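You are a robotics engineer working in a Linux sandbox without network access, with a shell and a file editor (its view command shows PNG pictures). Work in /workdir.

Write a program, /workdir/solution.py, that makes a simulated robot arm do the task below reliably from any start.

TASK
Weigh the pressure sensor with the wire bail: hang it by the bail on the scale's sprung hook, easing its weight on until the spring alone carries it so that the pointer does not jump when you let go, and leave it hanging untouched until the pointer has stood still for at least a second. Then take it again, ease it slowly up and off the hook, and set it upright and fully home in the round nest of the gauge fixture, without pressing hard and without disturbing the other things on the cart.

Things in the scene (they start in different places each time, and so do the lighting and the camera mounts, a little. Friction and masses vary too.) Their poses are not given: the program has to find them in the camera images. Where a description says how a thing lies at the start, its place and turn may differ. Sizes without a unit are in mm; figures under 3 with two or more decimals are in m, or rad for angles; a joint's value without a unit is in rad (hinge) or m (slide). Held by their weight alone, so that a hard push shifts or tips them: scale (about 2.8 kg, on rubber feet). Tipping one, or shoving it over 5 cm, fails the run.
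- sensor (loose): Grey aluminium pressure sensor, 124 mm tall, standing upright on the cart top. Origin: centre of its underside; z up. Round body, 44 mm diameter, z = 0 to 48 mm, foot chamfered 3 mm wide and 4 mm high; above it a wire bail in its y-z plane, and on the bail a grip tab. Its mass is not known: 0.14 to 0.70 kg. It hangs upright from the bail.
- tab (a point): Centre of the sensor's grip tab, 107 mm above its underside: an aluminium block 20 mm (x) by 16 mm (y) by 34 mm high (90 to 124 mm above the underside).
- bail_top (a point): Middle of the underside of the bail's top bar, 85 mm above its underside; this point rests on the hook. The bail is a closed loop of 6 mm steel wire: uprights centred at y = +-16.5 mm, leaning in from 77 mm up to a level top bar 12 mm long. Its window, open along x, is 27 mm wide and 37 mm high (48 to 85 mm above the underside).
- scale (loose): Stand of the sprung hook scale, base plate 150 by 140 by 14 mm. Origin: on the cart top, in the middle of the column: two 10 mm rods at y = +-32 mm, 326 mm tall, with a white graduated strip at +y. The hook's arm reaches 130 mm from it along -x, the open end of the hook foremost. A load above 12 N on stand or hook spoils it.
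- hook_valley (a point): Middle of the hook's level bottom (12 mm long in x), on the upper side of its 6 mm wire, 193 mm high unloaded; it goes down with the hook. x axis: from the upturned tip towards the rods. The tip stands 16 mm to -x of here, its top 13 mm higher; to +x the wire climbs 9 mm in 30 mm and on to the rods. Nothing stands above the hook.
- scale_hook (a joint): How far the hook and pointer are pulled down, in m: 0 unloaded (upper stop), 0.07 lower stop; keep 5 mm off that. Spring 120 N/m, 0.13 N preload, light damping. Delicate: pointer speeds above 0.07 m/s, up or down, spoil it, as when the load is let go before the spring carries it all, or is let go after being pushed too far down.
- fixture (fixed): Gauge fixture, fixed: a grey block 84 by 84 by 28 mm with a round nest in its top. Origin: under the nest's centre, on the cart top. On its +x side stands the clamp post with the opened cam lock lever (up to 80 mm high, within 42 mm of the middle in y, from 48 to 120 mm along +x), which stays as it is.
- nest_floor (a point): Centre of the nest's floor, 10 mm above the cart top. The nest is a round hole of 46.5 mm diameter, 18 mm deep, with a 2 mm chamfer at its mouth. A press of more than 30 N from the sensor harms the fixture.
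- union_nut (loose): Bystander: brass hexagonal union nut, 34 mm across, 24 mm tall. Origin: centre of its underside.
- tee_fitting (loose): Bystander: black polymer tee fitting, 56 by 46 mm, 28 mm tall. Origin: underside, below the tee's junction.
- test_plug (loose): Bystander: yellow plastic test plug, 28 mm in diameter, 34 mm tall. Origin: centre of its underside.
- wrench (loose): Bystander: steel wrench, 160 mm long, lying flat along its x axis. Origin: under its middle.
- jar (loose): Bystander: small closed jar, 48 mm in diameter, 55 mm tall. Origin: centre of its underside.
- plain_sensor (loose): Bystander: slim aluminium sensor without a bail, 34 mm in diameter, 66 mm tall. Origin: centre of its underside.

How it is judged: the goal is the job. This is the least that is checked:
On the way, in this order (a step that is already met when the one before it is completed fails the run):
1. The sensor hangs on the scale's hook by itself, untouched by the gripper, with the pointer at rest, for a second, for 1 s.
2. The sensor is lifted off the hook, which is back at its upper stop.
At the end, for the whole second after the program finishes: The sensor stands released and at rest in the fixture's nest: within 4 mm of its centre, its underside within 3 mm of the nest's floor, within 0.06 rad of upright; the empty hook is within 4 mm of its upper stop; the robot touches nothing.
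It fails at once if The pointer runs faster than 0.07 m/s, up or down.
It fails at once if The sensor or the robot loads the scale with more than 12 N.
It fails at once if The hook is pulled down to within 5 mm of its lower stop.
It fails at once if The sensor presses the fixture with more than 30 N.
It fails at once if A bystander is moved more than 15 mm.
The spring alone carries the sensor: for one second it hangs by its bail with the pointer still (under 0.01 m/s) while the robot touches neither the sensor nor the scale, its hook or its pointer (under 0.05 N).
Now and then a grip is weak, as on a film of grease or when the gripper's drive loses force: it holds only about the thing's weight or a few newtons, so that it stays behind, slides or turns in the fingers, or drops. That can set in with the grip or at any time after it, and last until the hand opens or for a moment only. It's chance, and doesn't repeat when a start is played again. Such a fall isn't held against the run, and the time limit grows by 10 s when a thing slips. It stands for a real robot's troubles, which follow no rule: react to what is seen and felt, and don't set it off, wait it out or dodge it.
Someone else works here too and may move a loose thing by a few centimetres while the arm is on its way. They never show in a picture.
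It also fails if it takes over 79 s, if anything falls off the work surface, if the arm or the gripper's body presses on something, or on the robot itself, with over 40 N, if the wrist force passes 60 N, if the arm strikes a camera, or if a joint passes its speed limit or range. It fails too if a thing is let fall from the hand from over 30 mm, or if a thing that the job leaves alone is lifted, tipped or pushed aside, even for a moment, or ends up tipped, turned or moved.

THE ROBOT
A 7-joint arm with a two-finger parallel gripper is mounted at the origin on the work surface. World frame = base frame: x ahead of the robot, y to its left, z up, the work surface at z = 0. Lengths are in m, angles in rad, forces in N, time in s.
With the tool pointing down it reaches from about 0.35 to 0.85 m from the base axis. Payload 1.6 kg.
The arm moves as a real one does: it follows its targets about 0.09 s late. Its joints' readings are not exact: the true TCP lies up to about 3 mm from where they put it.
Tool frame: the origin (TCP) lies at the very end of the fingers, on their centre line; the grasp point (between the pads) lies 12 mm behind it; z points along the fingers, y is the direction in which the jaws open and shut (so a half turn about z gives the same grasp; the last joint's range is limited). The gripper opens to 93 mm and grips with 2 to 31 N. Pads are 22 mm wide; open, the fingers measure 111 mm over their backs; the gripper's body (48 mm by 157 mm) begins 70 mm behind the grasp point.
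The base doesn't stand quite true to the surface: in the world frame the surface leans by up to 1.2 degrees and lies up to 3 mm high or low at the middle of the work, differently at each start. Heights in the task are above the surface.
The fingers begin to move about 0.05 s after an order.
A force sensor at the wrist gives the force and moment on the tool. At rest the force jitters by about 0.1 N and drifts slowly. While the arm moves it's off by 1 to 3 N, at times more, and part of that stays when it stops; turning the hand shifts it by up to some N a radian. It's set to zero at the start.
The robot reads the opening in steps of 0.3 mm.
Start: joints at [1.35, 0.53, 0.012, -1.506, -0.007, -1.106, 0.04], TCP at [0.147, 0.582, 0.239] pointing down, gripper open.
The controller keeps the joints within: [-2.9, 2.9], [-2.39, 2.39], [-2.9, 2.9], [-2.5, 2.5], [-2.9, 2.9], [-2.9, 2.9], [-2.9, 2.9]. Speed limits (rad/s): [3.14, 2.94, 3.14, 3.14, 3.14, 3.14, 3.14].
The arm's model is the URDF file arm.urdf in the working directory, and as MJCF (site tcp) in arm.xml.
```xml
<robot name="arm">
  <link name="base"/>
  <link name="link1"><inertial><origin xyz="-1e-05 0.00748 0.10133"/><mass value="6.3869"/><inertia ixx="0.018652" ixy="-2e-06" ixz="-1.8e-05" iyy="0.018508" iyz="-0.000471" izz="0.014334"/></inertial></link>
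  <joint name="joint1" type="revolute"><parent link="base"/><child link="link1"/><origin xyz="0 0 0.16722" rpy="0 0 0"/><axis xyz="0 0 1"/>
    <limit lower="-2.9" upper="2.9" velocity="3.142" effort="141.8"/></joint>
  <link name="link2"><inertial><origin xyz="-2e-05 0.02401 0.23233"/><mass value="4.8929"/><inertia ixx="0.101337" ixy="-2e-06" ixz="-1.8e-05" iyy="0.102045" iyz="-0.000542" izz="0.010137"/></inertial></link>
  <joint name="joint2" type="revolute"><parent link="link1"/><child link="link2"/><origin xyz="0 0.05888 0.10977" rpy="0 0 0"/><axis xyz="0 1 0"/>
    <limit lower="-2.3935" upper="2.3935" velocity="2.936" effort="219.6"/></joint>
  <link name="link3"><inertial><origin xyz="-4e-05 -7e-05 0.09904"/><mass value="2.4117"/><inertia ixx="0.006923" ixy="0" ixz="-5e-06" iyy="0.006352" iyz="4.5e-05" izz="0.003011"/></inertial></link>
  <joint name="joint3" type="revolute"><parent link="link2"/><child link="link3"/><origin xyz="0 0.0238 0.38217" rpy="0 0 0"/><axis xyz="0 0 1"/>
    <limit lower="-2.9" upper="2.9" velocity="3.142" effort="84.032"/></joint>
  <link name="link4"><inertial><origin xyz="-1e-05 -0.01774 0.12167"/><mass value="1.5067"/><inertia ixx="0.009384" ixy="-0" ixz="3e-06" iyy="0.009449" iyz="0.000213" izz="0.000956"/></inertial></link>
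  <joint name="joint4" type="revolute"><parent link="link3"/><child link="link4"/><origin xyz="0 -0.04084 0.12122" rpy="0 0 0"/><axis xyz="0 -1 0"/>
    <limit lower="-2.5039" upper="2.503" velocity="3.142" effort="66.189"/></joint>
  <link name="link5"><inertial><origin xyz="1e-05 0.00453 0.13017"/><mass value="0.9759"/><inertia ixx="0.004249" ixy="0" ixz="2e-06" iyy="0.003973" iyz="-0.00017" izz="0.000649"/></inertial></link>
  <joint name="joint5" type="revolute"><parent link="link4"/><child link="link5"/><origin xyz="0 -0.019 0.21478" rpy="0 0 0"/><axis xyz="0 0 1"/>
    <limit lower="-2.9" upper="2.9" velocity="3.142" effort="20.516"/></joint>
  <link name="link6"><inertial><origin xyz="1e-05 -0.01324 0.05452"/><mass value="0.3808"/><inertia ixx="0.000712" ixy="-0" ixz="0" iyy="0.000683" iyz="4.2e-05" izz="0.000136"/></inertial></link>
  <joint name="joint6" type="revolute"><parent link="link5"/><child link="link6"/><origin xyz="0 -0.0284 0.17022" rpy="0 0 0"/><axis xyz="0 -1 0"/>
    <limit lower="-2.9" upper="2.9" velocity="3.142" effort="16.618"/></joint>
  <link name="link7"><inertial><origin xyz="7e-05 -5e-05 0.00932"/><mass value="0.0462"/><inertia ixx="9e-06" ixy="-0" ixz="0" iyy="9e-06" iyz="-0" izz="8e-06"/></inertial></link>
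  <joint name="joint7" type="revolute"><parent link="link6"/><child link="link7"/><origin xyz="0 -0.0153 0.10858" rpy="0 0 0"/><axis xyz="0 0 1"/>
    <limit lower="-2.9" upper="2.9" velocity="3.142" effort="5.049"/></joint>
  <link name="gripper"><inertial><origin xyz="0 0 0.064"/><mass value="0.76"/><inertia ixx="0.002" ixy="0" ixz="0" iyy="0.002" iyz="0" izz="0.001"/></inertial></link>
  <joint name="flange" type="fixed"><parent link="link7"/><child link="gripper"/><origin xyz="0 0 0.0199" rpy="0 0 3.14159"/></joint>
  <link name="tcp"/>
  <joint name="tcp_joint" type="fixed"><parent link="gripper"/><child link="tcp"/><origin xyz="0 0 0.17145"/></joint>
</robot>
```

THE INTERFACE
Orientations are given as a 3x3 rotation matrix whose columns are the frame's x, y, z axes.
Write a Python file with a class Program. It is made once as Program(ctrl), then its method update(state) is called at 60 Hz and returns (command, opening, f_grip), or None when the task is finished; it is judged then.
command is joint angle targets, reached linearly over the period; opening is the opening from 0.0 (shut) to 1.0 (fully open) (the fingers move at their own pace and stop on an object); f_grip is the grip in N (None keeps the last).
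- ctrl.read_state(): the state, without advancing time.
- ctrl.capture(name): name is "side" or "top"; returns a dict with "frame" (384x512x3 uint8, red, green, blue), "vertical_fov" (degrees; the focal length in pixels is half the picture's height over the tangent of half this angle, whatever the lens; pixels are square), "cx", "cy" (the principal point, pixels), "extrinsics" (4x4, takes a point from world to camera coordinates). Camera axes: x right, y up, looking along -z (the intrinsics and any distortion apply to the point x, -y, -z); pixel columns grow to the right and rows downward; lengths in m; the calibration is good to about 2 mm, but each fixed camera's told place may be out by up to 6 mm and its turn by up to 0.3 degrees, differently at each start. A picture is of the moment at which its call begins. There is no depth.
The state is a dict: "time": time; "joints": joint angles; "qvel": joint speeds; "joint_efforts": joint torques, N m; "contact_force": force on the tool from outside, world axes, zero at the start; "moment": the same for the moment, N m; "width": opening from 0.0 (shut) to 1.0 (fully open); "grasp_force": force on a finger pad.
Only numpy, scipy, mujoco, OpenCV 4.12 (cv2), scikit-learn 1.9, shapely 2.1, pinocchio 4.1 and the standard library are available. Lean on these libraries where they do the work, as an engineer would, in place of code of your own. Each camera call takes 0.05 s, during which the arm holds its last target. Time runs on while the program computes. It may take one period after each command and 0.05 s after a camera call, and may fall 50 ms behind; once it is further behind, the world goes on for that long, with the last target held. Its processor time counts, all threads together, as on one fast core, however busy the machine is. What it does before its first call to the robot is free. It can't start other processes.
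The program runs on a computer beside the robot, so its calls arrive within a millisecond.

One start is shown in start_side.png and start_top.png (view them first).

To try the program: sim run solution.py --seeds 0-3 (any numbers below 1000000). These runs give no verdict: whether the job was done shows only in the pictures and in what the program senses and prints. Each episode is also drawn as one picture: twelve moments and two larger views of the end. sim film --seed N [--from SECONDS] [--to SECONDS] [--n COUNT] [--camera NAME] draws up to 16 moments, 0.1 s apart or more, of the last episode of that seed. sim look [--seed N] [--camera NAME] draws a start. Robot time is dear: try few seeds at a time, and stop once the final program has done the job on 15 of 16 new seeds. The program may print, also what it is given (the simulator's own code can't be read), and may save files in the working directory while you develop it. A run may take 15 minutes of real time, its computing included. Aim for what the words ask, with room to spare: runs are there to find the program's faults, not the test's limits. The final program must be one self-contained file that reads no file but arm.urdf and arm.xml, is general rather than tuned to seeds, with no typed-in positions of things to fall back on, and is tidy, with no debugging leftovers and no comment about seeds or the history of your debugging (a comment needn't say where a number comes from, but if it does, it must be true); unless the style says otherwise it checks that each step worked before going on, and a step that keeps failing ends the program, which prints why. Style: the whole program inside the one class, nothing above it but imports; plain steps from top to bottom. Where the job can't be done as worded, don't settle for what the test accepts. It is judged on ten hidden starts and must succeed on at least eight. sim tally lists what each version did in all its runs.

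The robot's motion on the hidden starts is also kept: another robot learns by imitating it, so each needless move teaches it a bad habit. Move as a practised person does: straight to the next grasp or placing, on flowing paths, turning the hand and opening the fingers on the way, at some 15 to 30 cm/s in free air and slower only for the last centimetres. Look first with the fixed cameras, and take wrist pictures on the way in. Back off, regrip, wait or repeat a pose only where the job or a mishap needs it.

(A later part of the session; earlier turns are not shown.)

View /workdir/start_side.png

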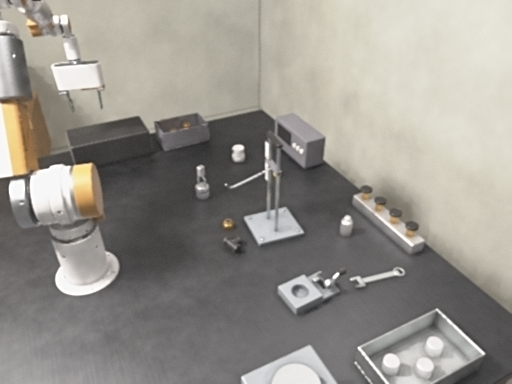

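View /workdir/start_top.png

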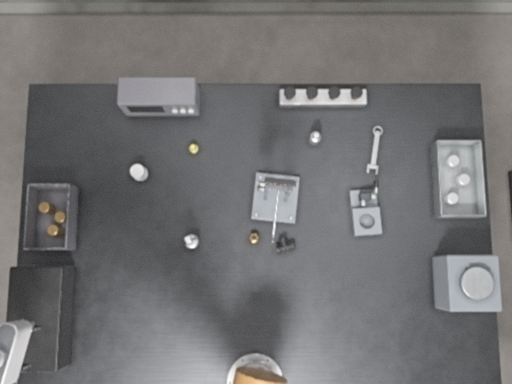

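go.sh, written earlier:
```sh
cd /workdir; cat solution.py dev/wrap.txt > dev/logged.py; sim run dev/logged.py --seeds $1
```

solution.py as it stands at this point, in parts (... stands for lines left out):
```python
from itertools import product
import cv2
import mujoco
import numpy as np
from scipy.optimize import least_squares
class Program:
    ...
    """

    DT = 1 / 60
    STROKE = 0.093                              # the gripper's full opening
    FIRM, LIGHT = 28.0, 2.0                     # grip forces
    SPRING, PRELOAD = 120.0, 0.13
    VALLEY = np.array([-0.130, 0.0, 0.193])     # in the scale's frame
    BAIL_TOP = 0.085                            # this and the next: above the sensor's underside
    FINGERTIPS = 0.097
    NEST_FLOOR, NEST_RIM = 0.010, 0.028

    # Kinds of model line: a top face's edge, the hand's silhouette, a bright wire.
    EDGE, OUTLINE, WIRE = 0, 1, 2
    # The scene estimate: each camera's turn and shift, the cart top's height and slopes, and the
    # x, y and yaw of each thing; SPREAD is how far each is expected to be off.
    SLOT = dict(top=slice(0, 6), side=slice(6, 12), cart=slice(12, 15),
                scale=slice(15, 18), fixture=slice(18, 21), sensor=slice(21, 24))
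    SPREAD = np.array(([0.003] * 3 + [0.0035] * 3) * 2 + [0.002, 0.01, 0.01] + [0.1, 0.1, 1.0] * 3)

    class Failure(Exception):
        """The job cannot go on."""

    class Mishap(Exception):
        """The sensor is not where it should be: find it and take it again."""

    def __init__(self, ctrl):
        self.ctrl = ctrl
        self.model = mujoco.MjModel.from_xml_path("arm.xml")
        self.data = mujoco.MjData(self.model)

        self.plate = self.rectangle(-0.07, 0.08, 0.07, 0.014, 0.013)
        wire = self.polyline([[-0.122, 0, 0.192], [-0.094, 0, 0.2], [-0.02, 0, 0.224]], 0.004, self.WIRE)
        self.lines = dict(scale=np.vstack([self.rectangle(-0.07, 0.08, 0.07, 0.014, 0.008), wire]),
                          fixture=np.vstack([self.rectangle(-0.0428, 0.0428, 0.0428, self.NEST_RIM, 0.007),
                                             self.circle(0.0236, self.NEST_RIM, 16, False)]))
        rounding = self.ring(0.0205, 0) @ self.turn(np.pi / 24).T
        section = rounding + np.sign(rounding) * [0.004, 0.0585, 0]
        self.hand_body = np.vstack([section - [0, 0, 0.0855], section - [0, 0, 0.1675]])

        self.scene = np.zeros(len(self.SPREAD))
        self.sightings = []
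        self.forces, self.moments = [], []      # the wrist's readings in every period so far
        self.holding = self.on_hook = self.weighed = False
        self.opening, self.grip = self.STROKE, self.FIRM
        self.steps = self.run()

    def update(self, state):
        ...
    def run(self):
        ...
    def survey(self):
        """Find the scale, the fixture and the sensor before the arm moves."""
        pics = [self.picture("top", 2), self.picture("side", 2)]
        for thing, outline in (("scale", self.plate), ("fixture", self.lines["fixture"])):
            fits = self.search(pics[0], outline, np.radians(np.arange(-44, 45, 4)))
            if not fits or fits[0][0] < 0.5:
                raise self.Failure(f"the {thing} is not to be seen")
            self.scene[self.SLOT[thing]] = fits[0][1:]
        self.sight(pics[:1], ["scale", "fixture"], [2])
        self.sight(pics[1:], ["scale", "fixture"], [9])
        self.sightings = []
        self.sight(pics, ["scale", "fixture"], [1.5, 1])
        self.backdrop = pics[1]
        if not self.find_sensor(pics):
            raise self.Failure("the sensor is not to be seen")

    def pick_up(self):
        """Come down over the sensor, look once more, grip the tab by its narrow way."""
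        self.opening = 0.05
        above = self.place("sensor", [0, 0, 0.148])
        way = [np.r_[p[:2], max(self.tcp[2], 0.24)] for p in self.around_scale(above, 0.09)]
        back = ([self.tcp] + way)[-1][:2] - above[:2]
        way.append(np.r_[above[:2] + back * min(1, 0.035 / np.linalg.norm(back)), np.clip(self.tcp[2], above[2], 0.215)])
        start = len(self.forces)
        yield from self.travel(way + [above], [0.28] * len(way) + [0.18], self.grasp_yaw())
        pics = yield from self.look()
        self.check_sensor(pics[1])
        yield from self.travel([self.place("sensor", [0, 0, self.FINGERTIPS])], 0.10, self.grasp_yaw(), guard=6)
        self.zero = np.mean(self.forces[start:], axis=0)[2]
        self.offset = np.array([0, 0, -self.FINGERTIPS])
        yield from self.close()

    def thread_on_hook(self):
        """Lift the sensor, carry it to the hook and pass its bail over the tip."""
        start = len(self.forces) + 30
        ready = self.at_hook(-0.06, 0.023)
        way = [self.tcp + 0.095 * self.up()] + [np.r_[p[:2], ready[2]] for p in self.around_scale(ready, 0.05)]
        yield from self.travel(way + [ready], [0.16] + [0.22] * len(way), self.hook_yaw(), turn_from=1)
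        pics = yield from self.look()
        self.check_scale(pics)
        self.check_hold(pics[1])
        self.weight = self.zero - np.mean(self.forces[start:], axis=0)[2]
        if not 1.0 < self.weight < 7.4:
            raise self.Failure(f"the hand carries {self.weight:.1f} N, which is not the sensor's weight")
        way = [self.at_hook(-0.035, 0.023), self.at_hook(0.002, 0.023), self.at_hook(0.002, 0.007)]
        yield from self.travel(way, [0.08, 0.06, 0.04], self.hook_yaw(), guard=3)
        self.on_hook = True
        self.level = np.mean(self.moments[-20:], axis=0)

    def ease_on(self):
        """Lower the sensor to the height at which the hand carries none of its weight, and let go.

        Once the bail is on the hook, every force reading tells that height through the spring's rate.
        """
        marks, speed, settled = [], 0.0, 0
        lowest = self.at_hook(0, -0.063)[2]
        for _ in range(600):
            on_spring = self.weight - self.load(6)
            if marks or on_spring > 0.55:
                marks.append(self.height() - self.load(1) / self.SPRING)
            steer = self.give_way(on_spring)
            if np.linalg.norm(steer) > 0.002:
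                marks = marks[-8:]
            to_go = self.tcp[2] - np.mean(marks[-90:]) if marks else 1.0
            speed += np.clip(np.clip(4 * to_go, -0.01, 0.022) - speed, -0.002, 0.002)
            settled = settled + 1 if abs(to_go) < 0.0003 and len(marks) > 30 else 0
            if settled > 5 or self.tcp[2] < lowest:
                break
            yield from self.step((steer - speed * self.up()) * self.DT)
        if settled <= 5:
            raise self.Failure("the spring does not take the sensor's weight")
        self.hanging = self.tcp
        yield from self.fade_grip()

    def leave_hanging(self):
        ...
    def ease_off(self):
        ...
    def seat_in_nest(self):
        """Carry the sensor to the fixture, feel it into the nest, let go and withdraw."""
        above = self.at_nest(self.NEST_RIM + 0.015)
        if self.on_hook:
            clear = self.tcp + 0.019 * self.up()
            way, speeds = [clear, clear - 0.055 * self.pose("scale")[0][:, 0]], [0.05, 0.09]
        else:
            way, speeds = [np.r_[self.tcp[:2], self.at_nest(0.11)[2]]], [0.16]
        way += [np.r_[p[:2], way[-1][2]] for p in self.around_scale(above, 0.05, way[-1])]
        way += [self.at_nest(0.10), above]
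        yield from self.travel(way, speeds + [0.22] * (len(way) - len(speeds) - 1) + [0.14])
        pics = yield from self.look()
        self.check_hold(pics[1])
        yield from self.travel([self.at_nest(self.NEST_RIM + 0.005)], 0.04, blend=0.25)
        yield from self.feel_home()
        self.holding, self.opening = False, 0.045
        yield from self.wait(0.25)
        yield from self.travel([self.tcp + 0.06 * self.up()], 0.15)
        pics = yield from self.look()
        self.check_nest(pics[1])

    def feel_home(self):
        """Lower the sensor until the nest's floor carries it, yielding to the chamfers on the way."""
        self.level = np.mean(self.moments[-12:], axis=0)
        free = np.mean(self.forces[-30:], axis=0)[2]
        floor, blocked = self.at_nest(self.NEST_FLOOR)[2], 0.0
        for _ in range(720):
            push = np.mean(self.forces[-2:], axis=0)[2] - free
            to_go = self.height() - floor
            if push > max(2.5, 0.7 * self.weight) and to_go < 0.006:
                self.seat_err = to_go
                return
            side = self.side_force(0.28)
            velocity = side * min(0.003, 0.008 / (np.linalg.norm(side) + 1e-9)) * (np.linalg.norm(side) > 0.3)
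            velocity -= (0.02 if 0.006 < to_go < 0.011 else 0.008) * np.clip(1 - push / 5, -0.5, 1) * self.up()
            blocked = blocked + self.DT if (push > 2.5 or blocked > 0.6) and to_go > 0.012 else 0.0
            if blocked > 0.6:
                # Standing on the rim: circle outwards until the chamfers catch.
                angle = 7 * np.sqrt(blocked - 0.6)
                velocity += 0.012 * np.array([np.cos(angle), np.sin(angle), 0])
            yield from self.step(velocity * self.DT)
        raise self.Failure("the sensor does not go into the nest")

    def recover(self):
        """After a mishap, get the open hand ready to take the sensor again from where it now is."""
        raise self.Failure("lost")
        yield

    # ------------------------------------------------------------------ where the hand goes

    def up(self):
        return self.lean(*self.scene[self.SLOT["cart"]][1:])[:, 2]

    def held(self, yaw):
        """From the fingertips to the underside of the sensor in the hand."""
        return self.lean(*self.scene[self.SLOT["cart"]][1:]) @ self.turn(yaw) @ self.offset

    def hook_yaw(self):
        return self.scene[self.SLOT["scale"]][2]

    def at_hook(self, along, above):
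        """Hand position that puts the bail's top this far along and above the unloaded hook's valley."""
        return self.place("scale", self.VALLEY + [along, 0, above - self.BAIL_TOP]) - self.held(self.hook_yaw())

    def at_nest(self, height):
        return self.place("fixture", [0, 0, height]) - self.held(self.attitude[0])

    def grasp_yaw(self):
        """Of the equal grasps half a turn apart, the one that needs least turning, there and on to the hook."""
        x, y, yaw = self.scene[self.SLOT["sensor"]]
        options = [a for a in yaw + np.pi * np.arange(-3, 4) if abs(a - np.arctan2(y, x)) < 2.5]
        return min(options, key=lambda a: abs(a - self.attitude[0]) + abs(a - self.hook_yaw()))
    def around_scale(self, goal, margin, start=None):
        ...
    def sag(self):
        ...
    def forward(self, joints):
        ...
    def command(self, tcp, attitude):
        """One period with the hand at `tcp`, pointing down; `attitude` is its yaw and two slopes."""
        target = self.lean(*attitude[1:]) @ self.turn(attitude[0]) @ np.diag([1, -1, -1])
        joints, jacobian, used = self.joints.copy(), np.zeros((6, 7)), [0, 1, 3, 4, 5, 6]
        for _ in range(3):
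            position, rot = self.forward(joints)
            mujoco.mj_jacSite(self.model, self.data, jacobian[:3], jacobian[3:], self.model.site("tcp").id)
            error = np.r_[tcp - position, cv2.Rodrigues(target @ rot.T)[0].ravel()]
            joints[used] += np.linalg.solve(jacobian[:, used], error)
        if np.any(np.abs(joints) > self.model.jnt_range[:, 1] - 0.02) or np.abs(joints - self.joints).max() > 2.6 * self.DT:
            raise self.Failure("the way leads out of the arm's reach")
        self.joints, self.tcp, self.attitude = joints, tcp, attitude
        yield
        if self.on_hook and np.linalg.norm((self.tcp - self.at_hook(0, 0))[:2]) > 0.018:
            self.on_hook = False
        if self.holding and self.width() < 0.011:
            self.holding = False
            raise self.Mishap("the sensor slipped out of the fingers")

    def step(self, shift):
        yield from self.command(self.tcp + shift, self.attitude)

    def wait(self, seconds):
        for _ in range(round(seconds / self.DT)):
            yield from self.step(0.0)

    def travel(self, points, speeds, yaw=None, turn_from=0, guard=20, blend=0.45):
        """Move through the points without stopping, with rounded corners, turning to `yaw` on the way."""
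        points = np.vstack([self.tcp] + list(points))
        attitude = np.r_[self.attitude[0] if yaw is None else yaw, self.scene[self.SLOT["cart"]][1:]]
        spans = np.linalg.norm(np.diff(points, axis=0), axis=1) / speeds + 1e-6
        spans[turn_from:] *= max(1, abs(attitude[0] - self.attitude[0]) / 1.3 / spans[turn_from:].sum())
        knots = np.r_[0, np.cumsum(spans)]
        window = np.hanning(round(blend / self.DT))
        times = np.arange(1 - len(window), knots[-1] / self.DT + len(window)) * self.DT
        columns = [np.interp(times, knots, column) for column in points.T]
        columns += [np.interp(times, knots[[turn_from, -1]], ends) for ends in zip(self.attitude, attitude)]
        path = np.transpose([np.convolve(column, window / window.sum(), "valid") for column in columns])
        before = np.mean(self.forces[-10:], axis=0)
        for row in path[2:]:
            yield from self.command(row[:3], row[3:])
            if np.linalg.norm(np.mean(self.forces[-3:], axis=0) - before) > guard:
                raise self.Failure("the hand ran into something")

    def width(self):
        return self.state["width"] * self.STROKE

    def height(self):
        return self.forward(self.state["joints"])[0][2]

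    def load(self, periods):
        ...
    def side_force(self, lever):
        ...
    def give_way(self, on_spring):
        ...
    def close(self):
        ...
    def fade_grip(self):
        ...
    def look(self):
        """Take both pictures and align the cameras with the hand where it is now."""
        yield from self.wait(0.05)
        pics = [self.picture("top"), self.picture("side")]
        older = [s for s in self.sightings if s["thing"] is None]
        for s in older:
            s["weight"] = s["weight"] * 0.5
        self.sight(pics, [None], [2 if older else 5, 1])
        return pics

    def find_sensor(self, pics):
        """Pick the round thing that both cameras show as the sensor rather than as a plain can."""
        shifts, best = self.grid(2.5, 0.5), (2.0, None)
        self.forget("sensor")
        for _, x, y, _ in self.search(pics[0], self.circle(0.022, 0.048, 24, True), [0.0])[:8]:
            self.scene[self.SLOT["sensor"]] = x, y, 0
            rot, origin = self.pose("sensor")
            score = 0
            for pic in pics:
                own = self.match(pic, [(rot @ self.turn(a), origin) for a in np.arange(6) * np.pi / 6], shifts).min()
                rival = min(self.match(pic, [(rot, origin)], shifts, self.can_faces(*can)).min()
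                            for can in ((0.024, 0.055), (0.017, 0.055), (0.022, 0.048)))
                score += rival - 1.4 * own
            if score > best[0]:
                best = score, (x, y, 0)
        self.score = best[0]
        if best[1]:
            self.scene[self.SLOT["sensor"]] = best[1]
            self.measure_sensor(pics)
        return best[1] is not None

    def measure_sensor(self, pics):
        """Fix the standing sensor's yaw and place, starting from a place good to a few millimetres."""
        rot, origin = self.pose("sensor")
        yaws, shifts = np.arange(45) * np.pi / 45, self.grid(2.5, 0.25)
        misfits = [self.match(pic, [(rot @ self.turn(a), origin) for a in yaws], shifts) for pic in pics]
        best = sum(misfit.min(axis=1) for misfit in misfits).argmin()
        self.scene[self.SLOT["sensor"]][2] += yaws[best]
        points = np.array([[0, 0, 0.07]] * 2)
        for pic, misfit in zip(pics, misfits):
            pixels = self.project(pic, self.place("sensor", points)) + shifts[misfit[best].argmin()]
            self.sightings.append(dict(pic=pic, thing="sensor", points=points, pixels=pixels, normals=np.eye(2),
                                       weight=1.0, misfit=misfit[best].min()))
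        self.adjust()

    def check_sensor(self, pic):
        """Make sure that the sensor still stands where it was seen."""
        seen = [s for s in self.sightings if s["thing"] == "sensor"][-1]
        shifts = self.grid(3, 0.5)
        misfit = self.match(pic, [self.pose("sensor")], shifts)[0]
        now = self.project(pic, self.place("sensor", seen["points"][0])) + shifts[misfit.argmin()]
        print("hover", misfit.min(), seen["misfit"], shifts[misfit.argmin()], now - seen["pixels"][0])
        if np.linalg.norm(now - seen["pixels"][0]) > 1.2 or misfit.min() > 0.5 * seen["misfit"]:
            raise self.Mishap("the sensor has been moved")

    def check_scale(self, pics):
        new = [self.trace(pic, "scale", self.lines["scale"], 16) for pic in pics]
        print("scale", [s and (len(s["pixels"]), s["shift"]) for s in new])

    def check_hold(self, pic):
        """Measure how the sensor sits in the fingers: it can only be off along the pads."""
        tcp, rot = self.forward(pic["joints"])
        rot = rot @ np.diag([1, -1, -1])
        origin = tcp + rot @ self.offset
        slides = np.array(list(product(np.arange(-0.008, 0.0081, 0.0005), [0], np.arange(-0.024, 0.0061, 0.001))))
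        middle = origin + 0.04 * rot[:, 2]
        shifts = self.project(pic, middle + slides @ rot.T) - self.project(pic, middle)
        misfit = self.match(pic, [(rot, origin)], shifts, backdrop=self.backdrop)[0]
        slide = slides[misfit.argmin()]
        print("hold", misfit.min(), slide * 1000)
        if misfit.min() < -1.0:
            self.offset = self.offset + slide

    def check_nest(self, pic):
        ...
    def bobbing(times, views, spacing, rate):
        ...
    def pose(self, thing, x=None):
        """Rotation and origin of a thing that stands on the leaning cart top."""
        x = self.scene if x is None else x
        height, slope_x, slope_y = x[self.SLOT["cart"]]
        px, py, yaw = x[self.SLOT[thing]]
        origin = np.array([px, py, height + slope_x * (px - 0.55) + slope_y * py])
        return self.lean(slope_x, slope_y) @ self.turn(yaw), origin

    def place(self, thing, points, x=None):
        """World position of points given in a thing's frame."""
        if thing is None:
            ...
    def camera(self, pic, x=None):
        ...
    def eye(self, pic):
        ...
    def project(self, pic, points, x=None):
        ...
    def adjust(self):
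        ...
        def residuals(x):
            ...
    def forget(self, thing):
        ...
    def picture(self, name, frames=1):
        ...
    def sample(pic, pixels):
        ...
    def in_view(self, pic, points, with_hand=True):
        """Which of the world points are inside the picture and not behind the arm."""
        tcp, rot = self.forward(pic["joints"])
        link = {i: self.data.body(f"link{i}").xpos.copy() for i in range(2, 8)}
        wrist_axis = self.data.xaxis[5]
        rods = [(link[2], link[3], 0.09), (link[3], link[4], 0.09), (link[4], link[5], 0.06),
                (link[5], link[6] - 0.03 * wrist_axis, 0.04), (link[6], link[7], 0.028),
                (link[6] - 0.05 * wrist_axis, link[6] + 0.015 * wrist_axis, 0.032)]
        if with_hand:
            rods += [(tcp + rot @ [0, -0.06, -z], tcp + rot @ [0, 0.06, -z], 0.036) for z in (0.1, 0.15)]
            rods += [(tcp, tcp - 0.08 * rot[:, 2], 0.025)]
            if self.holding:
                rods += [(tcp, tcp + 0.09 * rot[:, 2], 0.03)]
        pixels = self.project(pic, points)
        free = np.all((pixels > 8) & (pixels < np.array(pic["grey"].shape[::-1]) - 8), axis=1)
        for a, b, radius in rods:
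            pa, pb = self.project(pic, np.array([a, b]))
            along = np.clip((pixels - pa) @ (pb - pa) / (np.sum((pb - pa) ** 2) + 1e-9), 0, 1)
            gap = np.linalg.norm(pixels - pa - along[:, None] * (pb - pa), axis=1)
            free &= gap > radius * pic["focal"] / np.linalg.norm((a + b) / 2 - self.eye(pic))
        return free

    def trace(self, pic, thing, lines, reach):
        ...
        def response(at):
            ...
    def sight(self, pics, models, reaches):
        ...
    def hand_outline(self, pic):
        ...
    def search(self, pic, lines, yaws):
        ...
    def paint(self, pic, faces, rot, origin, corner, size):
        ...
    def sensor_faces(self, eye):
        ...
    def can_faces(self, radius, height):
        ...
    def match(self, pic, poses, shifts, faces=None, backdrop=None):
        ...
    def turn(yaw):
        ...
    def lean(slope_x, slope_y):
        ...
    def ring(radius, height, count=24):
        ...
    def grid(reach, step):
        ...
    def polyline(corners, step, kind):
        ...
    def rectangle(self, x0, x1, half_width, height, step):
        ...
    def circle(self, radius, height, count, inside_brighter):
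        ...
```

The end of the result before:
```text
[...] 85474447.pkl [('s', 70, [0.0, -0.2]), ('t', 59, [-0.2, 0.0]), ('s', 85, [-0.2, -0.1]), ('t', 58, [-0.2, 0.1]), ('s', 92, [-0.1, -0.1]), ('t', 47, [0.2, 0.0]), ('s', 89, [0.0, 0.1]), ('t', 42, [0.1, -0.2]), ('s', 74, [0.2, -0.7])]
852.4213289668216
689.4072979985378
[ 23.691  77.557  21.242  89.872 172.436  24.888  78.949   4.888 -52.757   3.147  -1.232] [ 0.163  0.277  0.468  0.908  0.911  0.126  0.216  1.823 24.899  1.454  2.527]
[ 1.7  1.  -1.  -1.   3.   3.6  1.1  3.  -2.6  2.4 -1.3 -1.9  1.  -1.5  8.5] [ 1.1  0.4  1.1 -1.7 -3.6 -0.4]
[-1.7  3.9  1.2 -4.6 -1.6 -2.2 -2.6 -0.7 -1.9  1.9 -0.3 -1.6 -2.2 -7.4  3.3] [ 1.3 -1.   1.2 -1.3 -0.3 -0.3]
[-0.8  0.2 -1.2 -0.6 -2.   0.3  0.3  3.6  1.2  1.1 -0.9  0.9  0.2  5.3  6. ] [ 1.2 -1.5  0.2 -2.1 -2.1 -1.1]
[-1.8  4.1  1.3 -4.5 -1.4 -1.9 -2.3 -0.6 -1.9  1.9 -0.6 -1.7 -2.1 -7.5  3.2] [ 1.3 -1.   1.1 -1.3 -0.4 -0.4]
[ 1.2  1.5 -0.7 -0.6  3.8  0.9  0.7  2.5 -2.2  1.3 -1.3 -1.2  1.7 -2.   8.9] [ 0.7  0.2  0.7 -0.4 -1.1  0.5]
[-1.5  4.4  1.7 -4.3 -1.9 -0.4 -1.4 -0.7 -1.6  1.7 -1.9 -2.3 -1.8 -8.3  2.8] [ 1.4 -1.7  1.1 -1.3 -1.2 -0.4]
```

```bash
cd /workdir; cat > dev/ed.py <<'E'
s=open('/workdir/solution.py').read()
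def between(a,b,new):
    global s
    i=s.index(a); j=s.index(b,i); s=s[:i]+new+s[j:]
def rep(a,b):
    global s
    assert s.count(a)==1,(s.count(a),a)
    s=s.replace(a,b)
def done(): open('/workdir/solution.py','w').write(s)
E
cd dev; python - <<'E'
from ed import *
between("        rounding = self.ring","\n        self.scene = np.zeros",'''        rounding = self.ring(0.021, 0) @ self.turn(np.pi / 24).T
        self.hand_body = np.vstack([rounding + np.sign(rounding) * [0.0027, 0.0566, 0] - [0, 0, 0.0895],
                                    rounding + np.sign(rounding) * [0.0039, 0.058, 0] - [0, 0, 0.172]])
''')
between("    # The scene estimate:","    class Failure",'''    # The scene estimate: each camera's turn and shift, the cart top's height and slopes, and the x, y
    # and yaw of each thing ("former" is where the sensor stood before). SPREAD is how far each may be off.
    SLOT = dict(top=slice(0, 6), side=slice(6, 12), cart=slice(12, 15), scale=slice(15, 18),
                fixture=slice(18, 21), sensor=slice(21, 24), former=slice(24, 27))
    SPREAD = np.array([0.003, 0.003, 0.003, 0.0035, 0.0035, 0.006] * 2 + [0.002, 0.01, 0.01] + [0.1, 0.1, 1.0] * 4)

''')
rep("    BAIL_TOP = 0.085 ","    ALONG_HOOK = 0.004                          # the bail rests this far past it, so the tab clears the tip\n    BAIL_TOP = 0.085 ")
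rep("        self.sightings = []\n        self.forces","        self.sightings, self.glances = [], []\n        self.velocity = np.zeros(3)\n        self.forces")
rep("""[0.28] * len(way) + [0.18], self.grasp_yaw())
        pics = yield from self.look()
        self.check_sensor(pics[1])
        yield from self.travel([self.place("sensor", [0, 0, self.FINGERTIPS])], 0.10, self.grasp_yaw(), guard=6)
""","""[0.28] * len(way) + [0.18], self.grasp_yaw(), glance=True)
        pics = yield from self.look()
        if not (self.sensor_unmoved(pics[1]) or self.follow_sensor(pics[1], above)):
            raise self.Mishap("the sensor is no longer under the hand")
        way = [self.place("sensor", [0, 0, height]) for height in (0.138, self.FINGERTIPS)]
        yield from self.travel(way, 0.10, self.grasp_yaw(), guard=6)
""")
rep("""        way = [self.at_hook(-0.035, 0.023), self.at_hook(0.002, 0.023), self.at_hook(0.002, 0.007)]
        yield from self.travel(way, [0.08, 0.06, 0.04], self.hook_yaw(), guard=3)
        self.on_hook = True
        self.level = np.mean(self.moments[-20:], axis=0)
""","""        self.level = np.mean(self.moments[-3:], axis=0)
        way = [self.at_hook(-0.04, 0.023), self.at_hook(self.ALONG_HOOK, 0.023), self.at_hook(self.ALONG_HOOK, 0.005)]
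        yield from self.travel(way, [0.09, 0.07, 0.04], self.hook_yaw(), guard=3, onward=0.022)
        self.level = np.median(self.moments[-45:], axis=0)
""".replace("        self.level = np.mean(self.moments[-3:], axis=0)\n",""))
rep("marks, speed, settled = [], 0.0, 0","marks, speed, settled = [], -self.velocity[2], 0")
rep("        self.hanging = self.tcp\n","")
rep("""        if self.on_hook and np.linalg.norm((self.tcp - self.at_hook(0, 0))[:2]) > 0.018:
            self.on_hook = False
        if self.holding and self.width() < 0.011:
""","""        if self.holding:
            along, across, above = (self.tcp - self.at_hook(0, 0)) @ self.pose("scale")[0]
            self.on_hook = -0.016 < along < 0.02 and abs(across) < 0.012 and -0.07 < above < 0.04
        if self.holding and self.width() < 0.011:
""")
rep("        self.joints, self.tcp, self.attitude = joints, tcp, attitude\n","        self.velocity = (tcp - self.tcp) / self.DT\n        self.joints, self.tcp, self.attitude = joints, tcp, attitude\n")
between("    def travel(","    def width(",'''    def travel(self, points, speeds, yaw=None, turn_from=0, guard=20, onward=0.0, glance=False, blend=0.45):
        """Flow from the present motion through the points, corners rounded, turning to `yaw` on the way.

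        The turn starts with leg `turn_from`. A change of force above `guard` is a collision. The move
        hands over to the next step at the speed `onward`. With `glance`, a top picture is kept for
        look() if the hand turns out of that camera's sight.
        """
        run_on = self.velocity * blend / 2
        points = np.vstack([self.tcp - run_on, self.tcp + run_on] + list(points))
        attitude = np.r_[self.attitude[0] if yaw is None else yaw, self.scene[self.SLOT["cart"]][1:]]
        spans = np.linalg.norm(np.diff(points[1:], axis=0), axis=1) / speeds + 1e-6
        spans[turn_from:] *= max(1, abs(attitude[0] - self.attitude[0]) / 1.4 / spans[turn_from:].sum())
        knots = np.r_[-blend, 0, np.cumsum(spans)]
        window = np.hanning(round(blend / self.DT) + 1)
        times = np.arange(2 - len(window), knots[-1] / self.DT + len(window) - 2) * self.DT
        columns = [np.interp(times, knots, column) for column in points.T]
        columns += [np.interp(times, knots[[turn_from + 1, -1]], ends) for ends in zip(self.attitude, attitude)]
        path = np.transpose([np.convolve(column, window / window.sum(), "valid") for column in columns])
        before = np.mean(self.forces[-10:], axis=0)
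        for k, row in enumerate(path):
            showed = self.hand_shows()
            yield from self.command(row[:3], row[3:])
            if glance and showed and not self.hand_shows():
                self.glances.append(self.picture("top"))
            if np.linalg.norm(np.mean(self.forces[-3:], axis=0) - before) > guard:
                raise self.Failure("the hand ran into something")
            if k > len(path) - len(window) / 2 and np.linalg.norm(self.velocity) < onward:
                break

    def hand_shows(self):
        """Whether an end of the gripper's body sticks out from under the forearm."""
        return abs(np.sin(self.attitude[0] - np.arctan2(self.tcp[1], self.tcp[0]))) < 0.77

''')
rep("self.at_nest(self.NEST_RIM + 0.005)], 0.04, blend=0.25)","self.at_nest(self.NEST_RIM + 0.002)], 0.04, onward=0.012, blend=0.3)")
rep("""        yield from self.travel([self.at_nest(self.NEST_RIM + 0.002)]""","""        yield from self.travel([self.at_nest(self.NEST_RIM + 0.002)]""")
rep("(0.02 if 0.006 < to_go < 0.011 else 0.008) * np.clip","np.interp(to_go, [0.004, 0.007, 0.011, 0.014], [0.007, 0.022, 0.022, 0.011]) * np.clip")
rep("self.level = np.mean(self.moments[-12:], axis=0)","self.level = np.median(self.moments[-30:], axis=0)")
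between("    def recover(","    # ------------------------------------------------------------------ where",'''    def recover(self):
        """After a mishap, get the open hand ready to take the sensor again from where it now is."""
        lost_at = self.tcp
        if self.on_hook:
            if self.holding:
                yield from self.ease_on()
            self.opening = 0.04
            yield from self.wait(0.25)
            self.offset[2] = -self.FINGERTIPS
            yield from self.travel([np.r_[self.tcp[:2], self.at_hook(0, -self.sag())[2]]], 0.06)
            return
        self.holding, self.opening = False, 0.05
        stop = self.tcp + 0.225 * self.velocity
        yield from self.travel([np.r_[stop[:2], max(stop[2], 0.15)]], 0.15)
        yield from self.wait(0.3)
        if self.follow_sensor(self.picture("side"), lost_at):
            return
        inward = -self.tcp * [1, 1, 0] / np.linalg.norm(self.tcp[:2])
        aside = np.cross([0, 0, 1], inward) * -np.sign(self.tcp[1] - self.pose("scale")[1][1])
        yield from self.travel([np.r_[(self.tcp + 0.06 * inward + 0.15 * aside)[:2], 0.25]], 0.25)
        if not self.find_sensor((yield from self.look())):
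            raise self.Failure("the sensor does not stand upright anywhere on the cart")

''')
rep("""        self.sight(pics, [None], [2 if older else 5, 1])
""","""        self.sight(pics[not self.hand_shows():] + self.glances, [None], [2 if older else 5, 1])
        self.glances = []
""")
between("    def find_sensor","    def measure_sensor",'''    def find_sensor(self, pics):
        """Pick the round thing that both cameras show as the sensor rather than as a plain can."""
        spots = [fit[1:3] for fit in self.search(pics[0], self.circle(0.022, 0.048, 24, True), [0.0])[:8]]
        scores = [sum(self.likeness(pic, spot, self.grid(2.5, 0.5))[0] for pic in pics) for spot in spots]
        self.score = max(scores, default=0)
        if max(scores, default=0) < 2.0:
            return False
        self.measure_sensor(pics, spots[np.argmax(scores)])
        return True

    def follow_sensor(self, pic, near):
        """Find the sensor in the side picture alone, within a few centimetres of a place."""
        moves = np.c_[self.grid(0.048, 0.003), np.zeros(33 * 33)]
        middle = self.on_cart(*near[:2]) + 0.06 * self.up()
        _, best = self.likeness(pic, near[:2], self.project(pic, middle + moves) - self.project(pic, middle))
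        spot = near[:2] + moves[best, :2]
        print("follow", moves[best], self.likeness(pic, spot, self.grid(1, 0.5))[0])
        if self.likeness(pic, spot, self.grid(1, 0.5))[0] < 1.0:
            return False
        self.measure_sensor([pic], spot)
        return True

    def likeness(self, pic, spot, shifts):
        """How much a spot looks like the standing sensor and unlike a can, and the shift that fits best."""
        rot, origin = self.lean(*self.scene[self.SLOT["cart"]][1:]), self.on_cart(*spot)
        own = self.match(pic, [(rot @ self.turn(a), origin) for a in np.arange(6) * np.pi / 6], shifts).min(axis=0)
        rival = min(self.match(pic, [(rot, origin)], shifts, self.can_faces(*can)).min()
                    for can in ((0.024, 0.055), (0.017, 0.055), (0.022, 0.048)))
        return rival - 1.4 * own.min(), own.argmin()

''')
rep('''    def measure_sensor(self, pics):
        """Fix the standing sensor's yaw and place, starting from a place good to a few millimetres."""
''','''    def measure_sensor(self, pics, spot):
        """Fix the standing sensor's yaw and place, starting from a spot good to a few millimetres."""
        self.forget("former")
        self.sightings = [dict(s, thing="former") if s["thing"] == "sensor" else s for s in self.sightings]
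        self.scene[self.SLOT["former"]] = self.scene[self.SLOT["sensor"]]
        self.scene[self.SLOT["sensor"]] = *spot, 0
''')
between("    def check_sensor","    def check_hold",'''    def sensor_unmoved(self, pic):
        seen = [s for s in self.sightings if s["thing"] == "sensor"][-1]
        shifts = self.grid(3, 0.5)
        misfit = self.match(pic, [self.pose("sensor")], shifts)[0]
        now = self.project(pic, self.place("sensor", seen["points"][0])) + shifts[misfit.argmin()]
        print("hover", misfit.min(), seen["misfit"], shifts[misfit.argmin()], now - seen["pixels"][0])
        return np.linalg.norm(now - seen["pixels"][0]) < 1.0 and misfit.min() < 0.65 * seen["misfit"]

    def check_scale(self, pics):
        """Sight the scale afresh if it has been moved."""
        traces = [self.trace(pic, "scale", self.lines["scale"], 16) for pic in pics]
        print("scale", [s and (len(s["pixels"]), s["shift"]) for s in traces])
        if traces[1] and np.abs(traces[1]["shift"]).max() <= 1:
            return
        self.forget("scale")
        if not self.sight(pics, ["scale"], [16, 3, 1.5, 1]):
            raise self.Failure("the scale is no longer to be seen")

''')
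rep('''        height, slope_x, slope_y = x[self.SLOT["cart"]]
        px, py, yaw = x[self.SLOT[thing]]
        origin = np.array([px, py, height + slope_x * (px - 0.55) + slope_y * py])
        return self.lean(slope_x, slope_y) @ self.turn(yaw), origin
''','''        px, py, yaw = x[self.SLOT[thing]]
        return self.lean(*x[self.SLOT["cart"]][1:]) @ self.turn(yaw), self.on_cart(px, py, x)

    def on_cart(self, px, py, x=None):
        height, slope_x, slope_y = (self.scene if x is None else x)[self.SLOT["cart"]]
        return np.array([px, py, height + slope_x * (px - 0.55) + slope_y * py])
''')
done()
E
sh go.sh 2-7
```

```text
seed 2: ran (29.52 s, 1.38 s of it while the program computed)
  peaks (forces smoothed over 0.04 s; joint_speed as a share of its limit): {'wrist_N': 6.74, 'joint_speed': 0.25}; upsets: ['sensor was moved 19 mm at 4.6 s']
  printed:
    hover -0.9403157156538167 -2.3966757662341873 [3. 2.] [3.048 1.631]
    follow [ 0.012 -0.012  0.   ] 1.2277988612121948
    scale [(81, array([0., 1.])), (84, array([0., 0.]))]
    hold -2.208348049155877 [ 0.5  0.  -3. ]
    hang rel [ 4.07  -0.104 -3.68 ]
    The sensor weighs about 0.47 kg.
    hold -2.684173536634065 [1. 0. 0.]
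    seat rel [ 0.036  0.013 -3.35 ] bob [1.  0.9 0.8 0.6 0.5 0.4]
    nest -2.4185878913421326 [0.5 1. ]
    Done: the sensor was weighed and stands in the nest.
    91575795.pkl t=28.0 {'zero': -0.0336, 'weight': 4.6102, 'seat_err': -0.0027, 'score': 4.3706, 'offset': [0.0015, 0.0, -0.1]}
    [ 1.867  1.512  1.184  0.229  5.437  0.137  3.307 -1.14   2.243  0.06   2.061  2.78   0.088  3.593  9.014] [ 0.696  0.035 -0.225  0.412  0.183 -0.253  0.508 -0.288  2.862  0.493 -0.278  2.793]
seed 3: ran (33.89 s, 1.72 s of it while the program computed)
  peaks (forces smoothed over 0.04 s; joint_speed as a share of its limit): {'wrist_N': 6.68, 'joint_speed': 0.43}; upsets: ['sensor was moved 25 mm at 4.2 s']
  printed:
    hover -0.6786009650938756 -1.2372427336799883 [-3.  -0.5] [-3.072 -0.988]
    follow [-0.03  -0.003  0.   ] 1.2431517878401221
    Mishap at 7.8 s: the fingers closed to 1.4 mm, not on the tab's narrow way
    follow [0.018 0.024 0.   ] 1.550480029702801
    hover -1.7029280681806338 -1.6432176593943775 [0. 0.] [-0. -0.]
    scale [(54, array([0., 0.])), (68, array([-1.,  0.]))]
    hold -2.2112681990451564 [ 7.  0. -6.]
    hang rel [ 4.504  0.244 -4.954]
    The sensor weighs about 0.54 kg.
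    hold -2.2326312956347256 [-0.5  0.  -1. ]
    seat rel [ 0.792  0.641 -4.893] bob [7.1 4.4 2.4 1.4 1.1 0.6 0.4 0.5]
    nest -2.1909287691344836 [0. 1.]
    Done: the sensor was weighed and stands in the nest.
    09393981.pkl t=32.4 {'zero': -0.3447, 'weight': 5.3348, 'seat_err': -0.0043, 'score': 3.3957, 'offset': [0.0065, 0.0, -0.104]}
    [ 1.815 -0.094  0.987  2.12   1.164  5.876 -1.634 -2.484  0.484  0.123 -0.296 -2.957 -0.071  5.142 -1.263] [ 0.634 -0.054 -0.242  0.517  0.148  0.003  0.552 -0.298  1.047  0.534 -0.323  1.117]
seed 4: ran (33.88 s, 1.3 s of it while the program computed)
  peaks (forces smoothed over 0.04 s; joint_speed as a share of its limit): {'wrist_N': 6.25, 'joint_speed': 0.33}
  printed:
    hover -2.762273593052787 -2.5421667351973376 [ 0.  -0.5] [-0.131 -0.302]
    Mishap at 7.7 s: the sensor slipped out of the fingers
    follow [0.    0.003 0.   ] 2.679597101186993
    hover -2.80864460107746 -2.8192356011694 [0. 0.] [-0. -0.]
    scale [(50, array([0., 0.])), (81, array([0., 0.]))]
    hold -2.3110532387806044 [-1.  0.  1.]
    hang rel [ 6.181 -0.212 -1.849]
    The sensor weighs about 0.52 kg.
    hold -1.8222070418767815 [-2.  0.  1.]
    seat rel [ 2.449  1.431 -3.558] bob [1.2 1.3 1.4 1.  0.4 0.3]
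    nest -1.5669221322229594 [0.5 0. ]
    Done: the sensor was weighed and stands in the nest.
    23385948.pkl t=32.4 {'zero': 0.1775, 'weight': 5.0654, 'seat_err': -0.0025, 'score': 4.1314, 'offset': [-0.003, 0.0, -0.095]}
    [-2.316  0.299 -1.407 -0.285 -0.676  2.158  0.47   2.681  1.492 -1.044 -0.671  6.593  0.602 -3.757  2.122] [ 0.682 -0.029  0.063  0.591  0.331 -0.028  0.474 -0.326  0.838  0.474 -0.329  0.768]
seed 5: ran (28.52 s, 1.19 s of it while the program computed)
  peaks (forces smoothed over 0.04 s; joint_speed as a share of its limit): {'wrist_N': 6.02, 'joint_speed': 0.26}
  printed:
    hover -2.2077578071171895 -2.146562045561371 [0. 0.] [0.105 0.046]
    Mishap at 5.4 s: the sensor slipped out of the fingers
    follow [-0.003 -0.003  0.   ] 2.0667027629376116
    hover -2.3718107718449906 -2.301454232429763 [0. 0.] [-0.  0.]
    scale [(78, array([0., 1.])), (87, array([0., 0.]))]
    hold -2.472812192684596 [-0.5  0.  -3. ]
    hang rel [ 4.195 -0.135 -4.323]
    The sensor weighs about 0.29 kg.
    hold -2.3248603695551897 [-0.5  0.   0. ]
    seat rel [ 0.022  0.056 -2.63 ] bob [1.4 1.  0.7 0.1 0.3 0.3]
    nest -2.261241755963662 [0. 1.]
    Done: the sensor was weighed and stands in the nest.
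    76009749.pkl t=27.0 {'zero': -0.0013, 'weight': 2.8461, 'seat_err': -0.0021, 'score': 2.8005, 'offset': [-0.001, 0.0, -0.1]}
    [ 0.493  1.357 -1.056 -0.733 -1.056  1.602  1.495  2.447  2.895  0.519  3.307  5.373 -1.801  7.714 13.717] [ 0.675  0.151 -0.05   0.425 -0.265 -0.194  0.382  0.308  2.932  0.384  0.312  2.862]
seed 6: ran (24.52 s, 1.02 s of it while the program computed)
  peaks (forces smoothed over 0.04 s; joint_speed as a share of its limit): {'wrist_N': 7.8, 'joint_speed': 0.27}
  printed:
    hover -2.151911983752389 -2.419725413649809 [0.  0.5] [0.006 0.522]
    scale [(65, array([0., 0.])), (83, array([0., 0.]))]
    hold -1.9229588579742165 [ 0.  0. -2.]
    hang rel [ 3.847  0.121 -3.851]
    The sensor weighs about 0.27 kg.
    hold -0.9806740429665318 [ 1.  0. -3.]
    seat rel [-0.014  0.01  -1.67 ] bob [2.  1.1 1.9 1.6 0.6 0.8]
    nest -1.5399568988104873 [0.5 0.5]
    Done: the sensor was weighed and stands in the nest.
    38699861.pkl t=23.0 {'zero': 0.0225, 'weight': 2.6637, 'seat_err': -0.0011, 'score': 5.4682, 'offset': [0.0, 0.0, -0.099]}
    [ -1.085  -0.072   4.245   0.49    0.554   4.606   2.162   0.087   1.162   0.171   4.027   1.168  -0.137 -13.132   0.608] [ 0.678 -0.044 -0.074  0.369 -0.252  0.244  0.457  0.332  2.723  0.     0.     0.   ]
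seed 7: ran (25.9 s, 0.98 s of it while the program computed)
  peaks (forces smoothed over 0.04 s; joint_speed as a share of its limit): {'wrist_N': 7.71, 'joint_speed': 0.42}
  printed:
    hover -3.019964305158587 -3.2898045699485006 [0. 0.] [-0.028 -0.175]
    scale [(30, array([-13.,   2.])), (85, array([0., 0.]))]
    hold -2.9861008443683934 [-1.5  0.  -1. ]
    hang rel [ 3.96 -0.08 -3.  ]
    The sensor weighs about 0.14 kg.
    hold -2.2761153096357383 [ 0.5  0.  -2. ]
    seat rel [ 2.308  2.716 -4.504] bob [0.4 0.2 0.3 0.6 0.6 0.4]
    nest -2.049149174606474 [0.5 0.5]
    Done: the sensor was weighed and stands in the nest.
    61342832.pkl t=24.4 {'zero': 0.0145, 'weight': 1.3581, 'seat_err': -0.0036, 'score': 5.186, 'offset': [-0.001, 0.0, -0.1]}
    [ 1.199  0.041  1.434  0.089 -0.963  0.465  1.062  2.054  0.244 -2.914  0.444  4.228  1.56   9.116 16.288] [ 0.705  0.064  0.132  0.416  0.317 -0.158  0.533 -0.202  1.117  0.     0.     0.   ]
seed 2 drawn, picture: /workdir/pics/film_38_2.png
seed 3 drawn, picture: /workdir/pics/film_38_3.png
seed 4 drawn, picture: /workdir/pics/film_38_4.png
seed 5 drawn, picture: /workdir/pics/film_38_5.png
seed 6 drawn, picture: /workdir/pics/film_38_6.png
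seed 7 drawn, picture: /workdir/pics/film_38_7.png
6 run
```

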